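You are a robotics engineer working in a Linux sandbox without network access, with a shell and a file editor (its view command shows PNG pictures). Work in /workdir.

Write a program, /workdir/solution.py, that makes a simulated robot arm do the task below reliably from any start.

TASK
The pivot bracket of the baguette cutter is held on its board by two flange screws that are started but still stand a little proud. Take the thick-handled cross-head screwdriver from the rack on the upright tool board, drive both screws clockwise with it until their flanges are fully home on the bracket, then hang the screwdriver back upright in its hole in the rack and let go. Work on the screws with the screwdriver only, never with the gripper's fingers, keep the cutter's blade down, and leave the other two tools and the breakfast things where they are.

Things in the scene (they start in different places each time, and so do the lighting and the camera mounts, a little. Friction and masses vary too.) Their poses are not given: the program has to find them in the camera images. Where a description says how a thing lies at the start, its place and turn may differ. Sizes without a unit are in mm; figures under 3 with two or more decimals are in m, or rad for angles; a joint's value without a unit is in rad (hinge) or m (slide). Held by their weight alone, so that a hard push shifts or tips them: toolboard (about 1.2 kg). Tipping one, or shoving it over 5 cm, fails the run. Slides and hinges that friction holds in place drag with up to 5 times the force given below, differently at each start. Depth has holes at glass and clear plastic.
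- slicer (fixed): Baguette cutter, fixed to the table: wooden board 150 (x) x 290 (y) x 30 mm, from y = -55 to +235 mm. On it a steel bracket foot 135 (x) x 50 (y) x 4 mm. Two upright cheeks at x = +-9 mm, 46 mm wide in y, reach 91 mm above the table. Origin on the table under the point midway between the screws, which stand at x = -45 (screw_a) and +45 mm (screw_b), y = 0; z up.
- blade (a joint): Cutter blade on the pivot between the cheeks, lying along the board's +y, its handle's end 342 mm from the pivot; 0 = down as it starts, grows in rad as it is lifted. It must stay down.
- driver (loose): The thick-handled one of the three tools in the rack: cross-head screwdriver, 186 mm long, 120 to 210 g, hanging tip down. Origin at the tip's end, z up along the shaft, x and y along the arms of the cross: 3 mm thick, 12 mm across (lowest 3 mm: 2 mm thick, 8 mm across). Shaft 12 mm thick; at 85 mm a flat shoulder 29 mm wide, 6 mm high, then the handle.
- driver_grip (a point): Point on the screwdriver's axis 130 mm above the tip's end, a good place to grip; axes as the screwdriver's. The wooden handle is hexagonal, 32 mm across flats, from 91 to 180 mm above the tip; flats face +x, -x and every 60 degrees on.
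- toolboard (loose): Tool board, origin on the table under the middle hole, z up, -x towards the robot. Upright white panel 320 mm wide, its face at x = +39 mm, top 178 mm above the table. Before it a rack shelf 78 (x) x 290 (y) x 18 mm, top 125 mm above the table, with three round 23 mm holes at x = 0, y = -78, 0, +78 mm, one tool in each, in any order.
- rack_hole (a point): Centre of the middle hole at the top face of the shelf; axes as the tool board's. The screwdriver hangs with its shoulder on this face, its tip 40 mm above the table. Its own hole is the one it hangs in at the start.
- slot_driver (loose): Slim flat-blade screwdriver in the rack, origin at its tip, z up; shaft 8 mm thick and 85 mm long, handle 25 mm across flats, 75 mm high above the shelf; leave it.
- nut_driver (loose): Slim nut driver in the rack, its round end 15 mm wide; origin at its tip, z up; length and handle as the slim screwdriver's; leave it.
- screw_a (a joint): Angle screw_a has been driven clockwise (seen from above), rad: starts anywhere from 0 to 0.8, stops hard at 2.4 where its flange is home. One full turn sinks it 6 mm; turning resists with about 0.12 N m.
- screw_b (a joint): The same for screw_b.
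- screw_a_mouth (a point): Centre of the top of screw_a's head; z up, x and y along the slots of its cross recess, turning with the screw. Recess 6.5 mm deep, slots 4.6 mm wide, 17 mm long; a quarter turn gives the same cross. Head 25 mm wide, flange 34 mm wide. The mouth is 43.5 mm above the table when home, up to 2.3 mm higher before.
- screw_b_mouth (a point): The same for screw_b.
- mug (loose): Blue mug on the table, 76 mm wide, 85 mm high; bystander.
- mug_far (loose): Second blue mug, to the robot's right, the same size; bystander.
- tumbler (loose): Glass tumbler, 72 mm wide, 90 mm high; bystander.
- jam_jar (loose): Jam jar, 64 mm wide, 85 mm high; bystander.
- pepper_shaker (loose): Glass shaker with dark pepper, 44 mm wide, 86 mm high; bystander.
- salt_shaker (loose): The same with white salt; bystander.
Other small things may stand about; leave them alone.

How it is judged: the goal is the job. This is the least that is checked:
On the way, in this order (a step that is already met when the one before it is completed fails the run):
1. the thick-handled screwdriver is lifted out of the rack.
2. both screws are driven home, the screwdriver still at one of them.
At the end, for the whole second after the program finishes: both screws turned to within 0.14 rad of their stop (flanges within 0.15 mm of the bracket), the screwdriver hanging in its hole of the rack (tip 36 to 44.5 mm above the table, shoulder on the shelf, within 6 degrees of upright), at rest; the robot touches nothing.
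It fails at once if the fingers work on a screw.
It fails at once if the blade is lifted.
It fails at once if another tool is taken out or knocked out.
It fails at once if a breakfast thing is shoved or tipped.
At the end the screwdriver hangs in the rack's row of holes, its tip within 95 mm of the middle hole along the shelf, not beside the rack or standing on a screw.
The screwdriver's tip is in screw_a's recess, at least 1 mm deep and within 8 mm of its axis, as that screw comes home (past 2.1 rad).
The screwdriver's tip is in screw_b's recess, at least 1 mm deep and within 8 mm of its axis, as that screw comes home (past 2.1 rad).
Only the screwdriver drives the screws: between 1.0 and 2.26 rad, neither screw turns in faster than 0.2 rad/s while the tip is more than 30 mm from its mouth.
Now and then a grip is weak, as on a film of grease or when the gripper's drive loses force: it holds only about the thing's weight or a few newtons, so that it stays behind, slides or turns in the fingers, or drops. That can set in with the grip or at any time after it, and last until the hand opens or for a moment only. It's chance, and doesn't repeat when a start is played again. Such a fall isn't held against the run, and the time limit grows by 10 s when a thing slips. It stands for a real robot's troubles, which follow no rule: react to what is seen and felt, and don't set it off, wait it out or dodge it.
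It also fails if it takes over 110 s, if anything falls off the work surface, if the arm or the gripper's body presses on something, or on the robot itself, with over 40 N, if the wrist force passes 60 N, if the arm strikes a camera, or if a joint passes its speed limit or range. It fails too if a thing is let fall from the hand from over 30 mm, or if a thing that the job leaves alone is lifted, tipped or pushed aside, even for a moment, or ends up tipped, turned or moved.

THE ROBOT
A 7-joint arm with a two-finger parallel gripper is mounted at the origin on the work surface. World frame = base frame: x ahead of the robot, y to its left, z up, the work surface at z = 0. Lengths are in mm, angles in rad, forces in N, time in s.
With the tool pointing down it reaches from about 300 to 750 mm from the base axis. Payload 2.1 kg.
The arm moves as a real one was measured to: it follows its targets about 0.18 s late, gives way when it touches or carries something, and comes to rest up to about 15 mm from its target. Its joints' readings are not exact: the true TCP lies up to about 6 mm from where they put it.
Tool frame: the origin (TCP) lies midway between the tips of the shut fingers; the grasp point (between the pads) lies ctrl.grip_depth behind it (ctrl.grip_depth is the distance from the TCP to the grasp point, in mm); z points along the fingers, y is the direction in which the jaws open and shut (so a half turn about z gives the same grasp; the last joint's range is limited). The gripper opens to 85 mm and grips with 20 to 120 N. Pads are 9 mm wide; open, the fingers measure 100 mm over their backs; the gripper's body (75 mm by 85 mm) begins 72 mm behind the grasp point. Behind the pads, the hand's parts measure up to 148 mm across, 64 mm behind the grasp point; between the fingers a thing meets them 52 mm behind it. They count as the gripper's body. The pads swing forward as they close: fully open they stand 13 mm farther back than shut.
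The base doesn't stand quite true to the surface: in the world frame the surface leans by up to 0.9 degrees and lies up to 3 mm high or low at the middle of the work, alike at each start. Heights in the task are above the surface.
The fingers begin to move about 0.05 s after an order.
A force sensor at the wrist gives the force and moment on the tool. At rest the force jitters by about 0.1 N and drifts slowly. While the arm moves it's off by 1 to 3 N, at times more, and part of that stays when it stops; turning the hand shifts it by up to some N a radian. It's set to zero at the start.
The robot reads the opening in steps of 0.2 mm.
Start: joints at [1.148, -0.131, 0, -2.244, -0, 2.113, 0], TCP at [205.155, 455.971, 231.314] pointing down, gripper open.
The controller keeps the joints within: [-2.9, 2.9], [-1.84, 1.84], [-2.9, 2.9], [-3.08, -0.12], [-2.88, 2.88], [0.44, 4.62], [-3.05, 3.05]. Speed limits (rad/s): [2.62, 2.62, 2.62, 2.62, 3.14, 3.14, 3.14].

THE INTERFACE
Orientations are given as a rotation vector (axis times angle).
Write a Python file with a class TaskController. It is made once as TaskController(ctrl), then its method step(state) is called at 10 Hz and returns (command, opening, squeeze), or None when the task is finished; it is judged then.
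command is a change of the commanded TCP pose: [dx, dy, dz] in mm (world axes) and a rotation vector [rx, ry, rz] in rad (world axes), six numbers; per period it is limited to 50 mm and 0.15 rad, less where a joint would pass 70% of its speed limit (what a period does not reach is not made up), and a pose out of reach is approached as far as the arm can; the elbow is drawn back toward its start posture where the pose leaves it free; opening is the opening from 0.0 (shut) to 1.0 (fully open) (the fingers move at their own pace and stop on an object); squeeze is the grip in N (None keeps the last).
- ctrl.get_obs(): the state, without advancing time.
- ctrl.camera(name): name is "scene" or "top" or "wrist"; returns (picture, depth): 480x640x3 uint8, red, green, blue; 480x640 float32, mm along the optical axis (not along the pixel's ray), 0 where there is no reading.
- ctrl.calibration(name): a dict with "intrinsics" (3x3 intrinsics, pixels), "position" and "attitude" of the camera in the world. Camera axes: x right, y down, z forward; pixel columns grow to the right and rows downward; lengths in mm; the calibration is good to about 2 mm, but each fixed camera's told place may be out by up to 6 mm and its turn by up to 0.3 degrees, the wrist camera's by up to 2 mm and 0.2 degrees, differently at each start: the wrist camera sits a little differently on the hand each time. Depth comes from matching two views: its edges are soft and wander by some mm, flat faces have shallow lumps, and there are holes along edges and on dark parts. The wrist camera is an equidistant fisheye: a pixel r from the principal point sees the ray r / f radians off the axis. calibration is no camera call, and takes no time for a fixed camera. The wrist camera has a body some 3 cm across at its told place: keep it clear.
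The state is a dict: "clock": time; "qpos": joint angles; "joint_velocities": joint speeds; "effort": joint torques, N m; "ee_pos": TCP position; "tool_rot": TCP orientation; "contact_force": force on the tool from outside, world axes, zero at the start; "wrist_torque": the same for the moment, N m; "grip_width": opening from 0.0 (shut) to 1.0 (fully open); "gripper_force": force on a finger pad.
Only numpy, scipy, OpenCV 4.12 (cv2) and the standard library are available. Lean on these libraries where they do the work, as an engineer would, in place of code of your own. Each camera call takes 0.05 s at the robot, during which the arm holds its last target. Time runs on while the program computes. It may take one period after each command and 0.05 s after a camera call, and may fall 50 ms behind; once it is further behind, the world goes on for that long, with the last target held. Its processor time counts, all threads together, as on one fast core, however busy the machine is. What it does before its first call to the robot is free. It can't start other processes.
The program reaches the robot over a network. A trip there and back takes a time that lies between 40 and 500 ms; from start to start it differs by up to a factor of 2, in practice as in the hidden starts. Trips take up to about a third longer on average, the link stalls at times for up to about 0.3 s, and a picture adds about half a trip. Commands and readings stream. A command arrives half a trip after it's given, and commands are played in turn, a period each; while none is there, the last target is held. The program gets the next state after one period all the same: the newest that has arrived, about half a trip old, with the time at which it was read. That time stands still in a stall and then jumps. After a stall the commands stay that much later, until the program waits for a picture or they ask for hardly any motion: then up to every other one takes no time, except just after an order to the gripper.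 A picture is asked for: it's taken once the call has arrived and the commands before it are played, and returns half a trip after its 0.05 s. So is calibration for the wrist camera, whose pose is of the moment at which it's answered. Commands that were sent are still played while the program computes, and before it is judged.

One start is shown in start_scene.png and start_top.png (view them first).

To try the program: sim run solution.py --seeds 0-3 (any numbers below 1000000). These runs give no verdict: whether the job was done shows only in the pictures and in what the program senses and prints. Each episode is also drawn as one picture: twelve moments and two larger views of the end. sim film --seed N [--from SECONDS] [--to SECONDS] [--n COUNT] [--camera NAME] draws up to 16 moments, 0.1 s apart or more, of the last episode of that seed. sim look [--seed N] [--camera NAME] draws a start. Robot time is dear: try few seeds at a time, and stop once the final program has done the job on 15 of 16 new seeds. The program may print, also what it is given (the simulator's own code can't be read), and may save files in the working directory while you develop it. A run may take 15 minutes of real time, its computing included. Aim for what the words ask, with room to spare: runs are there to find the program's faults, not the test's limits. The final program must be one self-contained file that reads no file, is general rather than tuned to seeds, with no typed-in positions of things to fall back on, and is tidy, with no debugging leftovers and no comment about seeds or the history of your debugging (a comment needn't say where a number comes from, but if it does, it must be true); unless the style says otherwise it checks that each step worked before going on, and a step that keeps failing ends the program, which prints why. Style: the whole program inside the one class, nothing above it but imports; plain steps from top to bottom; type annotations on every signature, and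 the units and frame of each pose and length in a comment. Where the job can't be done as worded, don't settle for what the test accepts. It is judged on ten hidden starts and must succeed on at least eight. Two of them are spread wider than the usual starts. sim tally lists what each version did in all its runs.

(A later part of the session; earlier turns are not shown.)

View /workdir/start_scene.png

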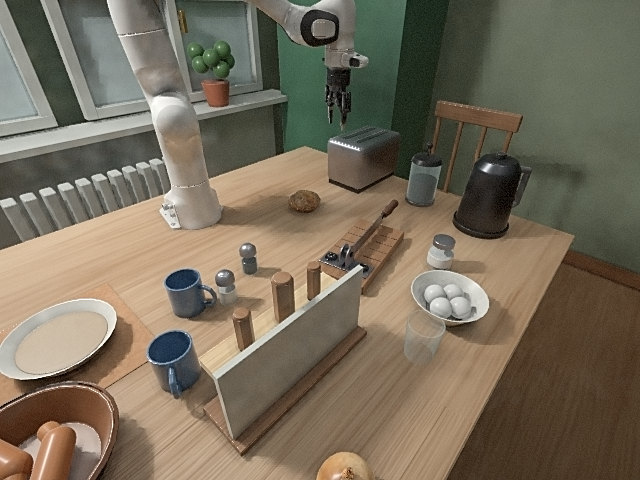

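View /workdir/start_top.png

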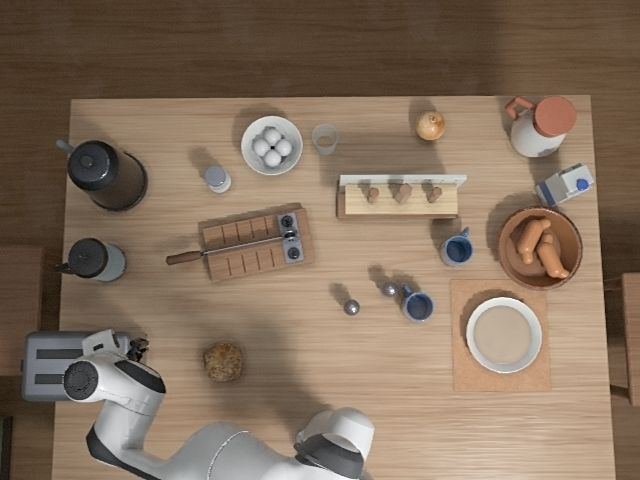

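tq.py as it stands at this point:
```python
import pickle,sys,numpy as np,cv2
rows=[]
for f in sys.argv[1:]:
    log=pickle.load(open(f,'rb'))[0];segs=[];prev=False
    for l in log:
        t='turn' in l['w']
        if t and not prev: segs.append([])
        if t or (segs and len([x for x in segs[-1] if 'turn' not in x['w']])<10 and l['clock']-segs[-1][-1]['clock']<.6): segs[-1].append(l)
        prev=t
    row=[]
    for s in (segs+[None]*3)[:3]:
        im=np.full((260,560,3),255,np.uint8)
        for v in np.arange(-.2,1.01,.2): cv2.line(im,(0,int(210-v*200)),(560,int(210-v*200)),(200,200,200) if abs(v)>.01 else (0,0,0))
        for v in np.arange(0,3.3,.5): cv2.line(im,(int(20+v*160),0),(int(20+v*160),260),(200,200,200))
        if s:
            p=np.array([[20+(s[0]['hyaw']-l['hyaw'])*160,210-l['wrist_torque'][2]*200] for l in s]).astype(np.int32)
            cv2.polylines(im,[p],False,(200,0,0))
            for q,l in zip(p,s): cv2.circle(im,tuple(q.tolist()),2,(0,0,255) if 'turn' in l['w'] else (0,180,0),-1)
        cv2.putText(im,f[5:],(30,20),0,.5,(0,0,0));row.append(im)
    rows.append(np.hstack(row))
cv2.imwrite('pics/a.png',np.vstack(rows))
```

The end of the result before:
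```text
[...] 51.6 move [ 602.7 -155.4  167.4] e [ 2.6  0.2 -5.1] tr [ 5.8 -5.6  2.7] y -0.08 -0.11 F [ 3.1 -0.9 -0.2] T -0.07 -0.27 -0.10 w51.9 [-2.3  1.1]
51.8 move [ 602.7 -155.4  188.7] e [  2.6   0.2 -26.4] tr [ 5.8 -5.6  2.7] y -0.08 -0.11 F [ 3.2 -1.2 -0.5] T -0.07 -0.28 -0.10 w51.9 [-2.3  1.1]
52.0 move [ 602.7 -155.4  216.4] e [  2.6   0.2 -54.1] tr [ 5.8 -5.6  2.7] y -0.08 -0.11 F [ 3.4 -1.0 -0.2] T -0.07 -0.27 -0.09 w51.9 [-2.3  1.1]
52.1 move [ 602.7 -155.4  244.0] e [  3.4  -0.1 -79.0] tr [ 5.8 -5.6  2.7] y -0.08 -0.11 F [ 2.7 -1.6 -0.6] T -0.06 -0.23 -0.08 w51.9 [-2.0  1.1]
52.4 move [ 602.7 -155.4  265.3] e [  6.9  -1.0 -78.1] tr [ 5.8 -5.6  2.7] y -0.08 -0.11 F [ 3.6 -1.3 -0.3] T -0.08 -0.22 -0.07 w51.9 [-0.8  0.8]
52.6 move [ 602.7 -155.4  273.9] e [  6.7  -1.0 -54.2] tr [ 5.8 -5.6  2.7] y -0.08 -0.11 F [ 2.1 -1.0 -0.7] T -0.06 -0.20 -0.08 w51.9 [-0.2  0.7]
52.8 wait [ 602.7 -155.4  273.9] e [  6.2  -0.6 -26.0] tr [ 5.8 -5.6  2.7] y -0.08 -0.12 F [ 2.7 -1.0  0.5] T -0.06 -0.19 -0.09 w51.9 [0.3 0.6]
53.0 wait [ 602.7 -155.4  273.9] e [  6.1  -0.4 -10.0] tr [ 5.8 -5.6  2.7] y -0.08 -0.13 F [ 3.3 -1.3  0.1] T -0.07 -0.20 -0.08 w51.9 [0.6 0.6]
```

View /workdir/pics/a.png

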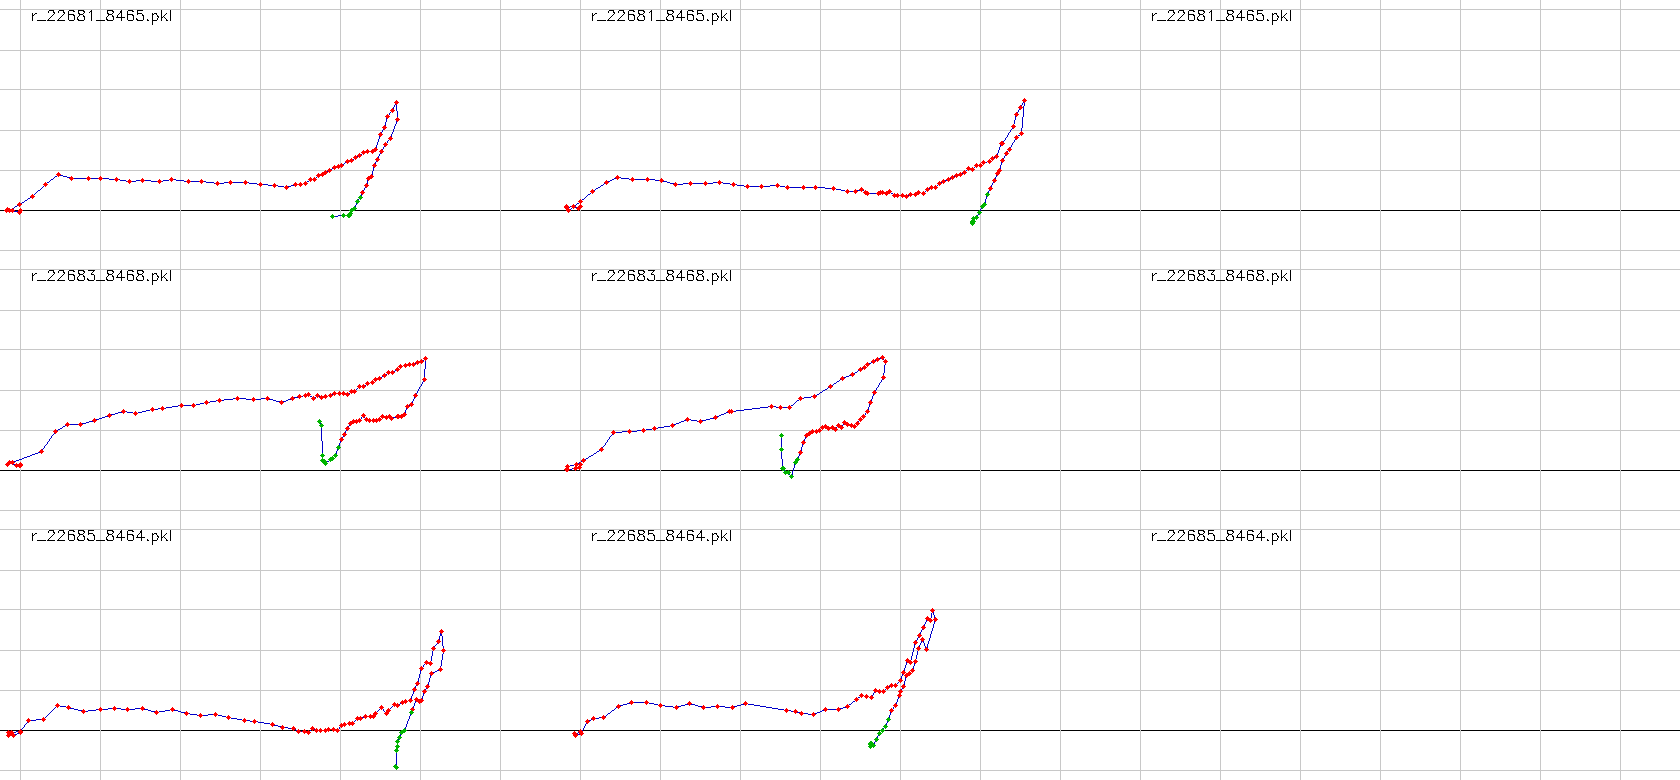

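```bash
cd /workdir; sed -i "s/            cv2.polylines(im,\[p\],False,(200,0,0))/            cv2.polylines(im,[p],False,(200,0,0));cv2.polylines(im,[np.array([[20+(s[0]['hyaw']-l['hyaw'])*160,210-(l['effort'][6]-.5)*200] for l in s]).astype(np.int32)],False,(0,120,0),2)/" tq.py; python3 tq.py data/r_2268* data/r_22447* data/r_22426*; python3 - <<'E'
import pickle,numpy as np
np.set_printoptions(precision=3,suppress=True,linewidth=200)
log=pickle.load(open('/workdir/data/r_22683_8468.pkl','rb'))[0]
for l in log:
  if 19<l['clock']<27: print(round(l['clock'],2),round(l['yaw'],3),round(l['hyaw'],3),l['qpos'][6].round(3),l['joint_velocities'][6].round(2),l['effort'][6].round(3),l['wrist_torque'][2].round(3),l['now'][2].round(2))
E
```

View /workdir/pics/a.png

```text
19.07 0.882 0.867 -0.774 0.0 -0.305 0.024 47.89
19.18 0.882 0.867 -0.774 0.0 -0.293 0.031 46.32
19.29 0.949 0.867 -0.774 0.0 -0.263 0.036 45.12
19.38 1.0 0.867 -0.774 -0.0 -0.279 0.031 44.22
19.47 0.97 0.868 -0.774 0.0 -0.285 0.027 43.39
19.58 0.91 0.868 -0.774 -0.0 -0.297 0.022 42.61
19.69 0.82 0.868 -0.775 -0.05 -0.698 0.02 42.38
19.78 0.73 0.891 -0.796 -0.37 -0.615 0.02 42.33
19.89 0.64 0.935 -0.84 -0.33 -0.319 0.035 42.27
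19.98 0.55 0.946 -0.851 -0.0 -0.132 0.028 42.26
20.08 0.46 0.941 -0.846 0.23 0.757 0.034 42.25
20.15 0.37 0.914 -0.82 0.54 0.683 0.039 42.26
20.15 0.28 0.914 -0.82 0.54 0.683 0.039 42.26
20.39 0.19 0.731 -0.637 0.86 0.586 0.091 42.19
20.49 0.1 0.646 -0.552 0.73 0.553 0.194 42.17
20.59 0.01 0.571 -0.477 0.81 0.707 0.228 42.11
20.69 -0.08 0.487 -0.393 0.87 0.702 0.23 42.02
20.79 -0.17 0.399 -0.305 0.89 0.693 0.248 41.93
20.89 -0.26 0.31 -0.216 0.9 0.685 0.272 41.83
20.99 -0.35 0.22 -0.126 0.91 0.701 0.291 41.74
21.07 -0.44 0.144 -0.05 0.91 0.697 0.285 41.67
21.19 -0.53 0.04 0.056 0.92 0.688 0.301 41.59
21.26 -0.62 -0.02 0.118 0.92 0.699 0.309 41.53
21.39 -0.71 -0.14 0.24 0.92 0.698 0.321 41.44
21.48 -0.8 -0.215 0.317 0.92 0.687 0.321 41.39
21.57 -0.89 -0.297 0.4 0.91 0.69 0.34 41.29
21.66 -0.916 -0.379 0.484 0.91 0.703 0.346 41.23
21.78 -0.942 -0.492 0.598 0.91 0.699 0.359 41.14
21.89 -0.968 -0.589 0.697 0.91 0.706 0.353 41.05
21.99 -0.994 -0.679 0.788 0.91 0.706 0.359 40.96
22.09 -1.02 -0.769 0.879 0.9 0.575 0.339 40.89
22.19 -1.046 -0.838 0.949 0.53 0.551 0.356 40.83
22.29 -1.072 -0.881 0.993 0.36 0.616 0.366 40.79
22.39 -1.098 -0.914 1.025 0.3 0.623 0.371 40.75
22.46 -1.124 -0.933 1.045 0.28 0.631 0.375 40.74
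22.57 -1.15 -0.965 1.077 0.27 0.648 0.357 40.71
22.68 -1.176 -0.992 1.103 0.27 0.662 0.372 40.68
22.76 -1.202 -1.014 1.125 0.26 0.638 0.361 40.65
22.88 -1.228 -1.044 1.156 0.26 0.656 0.368 40.63
22.99 -1.254 -1.075 1.187 0.26 0.644 0.374 40.61
23.08 -1.28 -1.099 1.211 0.26 0.651 0.382 40.58
23.19 -1.306 -1.127 1.24 0.26 0.648 0.383 40.54
23.28 -1.332 -1.151 1.264 0.26 0.64 0.384 40.52
23.39 -1.358 -1.18 1.292 0.27 0.659 0.376 40.52
23.48 -1.384 -1.204 1.316 0.26 0.654 0.391 40.51
23.57 -1.41 -1.225 1.338 0.26 0.654 0.391 40.5
23.68 -1.436 -1.253 1.367 0.26 0.668 0.416 40.51
23.77 -1.462 -1.277 1.391 0.26 0.676 0.417 40.48
23.88 -1.488 -1.307 1.421 0.26 0.686 0.43 40.49
23.98 -1.514 -1.333 1.447 0.26 0.702 0.436 40.49
24.07 -1.54 -1.357 1.471 0.26 0.709 0.45 40.48
24.17 -1.566 -1.38 1.495 0.27 0.726 0.458 40.49
24.29 -1.592 -1.412 1.529 0.27 0.737 0.471 40.5
24.38 -1.618 -1.434 1.551 0.27 0.743 0.489 40.49
24.49 -1.644 -1.463 1.582 0.27 0.75 0.486 40.48
24.59 -1.67 -1.489 1.609 0.27 0.766 0.501 40.49
24.68 -1.696 -1.512 1.633 0.27 0.776 0.518 40.49
24.79 -1.722 -1.54 1.662 0.27 0.791 0.522 40.49
24.89 -1.545 -1.565 1.689 0.27 0.804 0.529 40.5
24.98 -1.525 -1.589 1.713 0.27 0.801 0.525 40.51
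25.09 -1.505 -1.616 1.742 0.27 0.824 0.538 40.51
25.19 -1.485 -1.642 1.768 0.26 0.827 0.541 40.5
25.29 -1.465 -1.667 1.794 0.23 0.517 0.555 40.5
25.38 -1.445 -1.66 1.791 -0.33 -0.725 0.455 40.51
25.49 -1.425 -1.607 1.745 -0.32 -0.338 0.374 40.51
25.58 -1.405 -1.58 1.718 -0.26 -0.415 0.33 40.51
25.68 -1.385 -1.557 1.695 -0.21 -0.471 0.317 40.52
25.79 -1.365 -1.535 1.673 -0.2 -0.504 0.279 40.51
25.89 -1.345 -1.516 1.654 -0.19 -0.516 0.269 40.51
25.98 -1.325 -1.498 1.636 -0.2 -0.522 0.266 40.51
26.01 -1.305 -1.493 1.631 -0.2 -0.526 0.266 40.51
26.19 -1.285 -1.457 1.595 -0.2 -0.535 0.256 40.5
26.28 -1.265 -1.439 1.576 -0.2 -0.539 0.268 40.5
26.38 -1.245 -1.421 1.558 -0.2 -0.522 0.262 40.5
26.48 -1.225 -1.399 1.536 -0.2 -0.525 0.267 40.51
26.58 -1.205 -1.379 1.516 -0.2 -0.518 0.251 40.52
26.68 -1.185 -1.359 1.495 -0.2 -0.52 0.248 40.51
26.78 -1.165 -1.339 1.475 -0.2 -0.53 0.246 40.52
26.89 -1.145 -1.317 1.453 -0.2 -0.53 0.249 40.52
26.98 -1.125 -1.301 1.436 -0.2 -0.531 0.254 40.52
```

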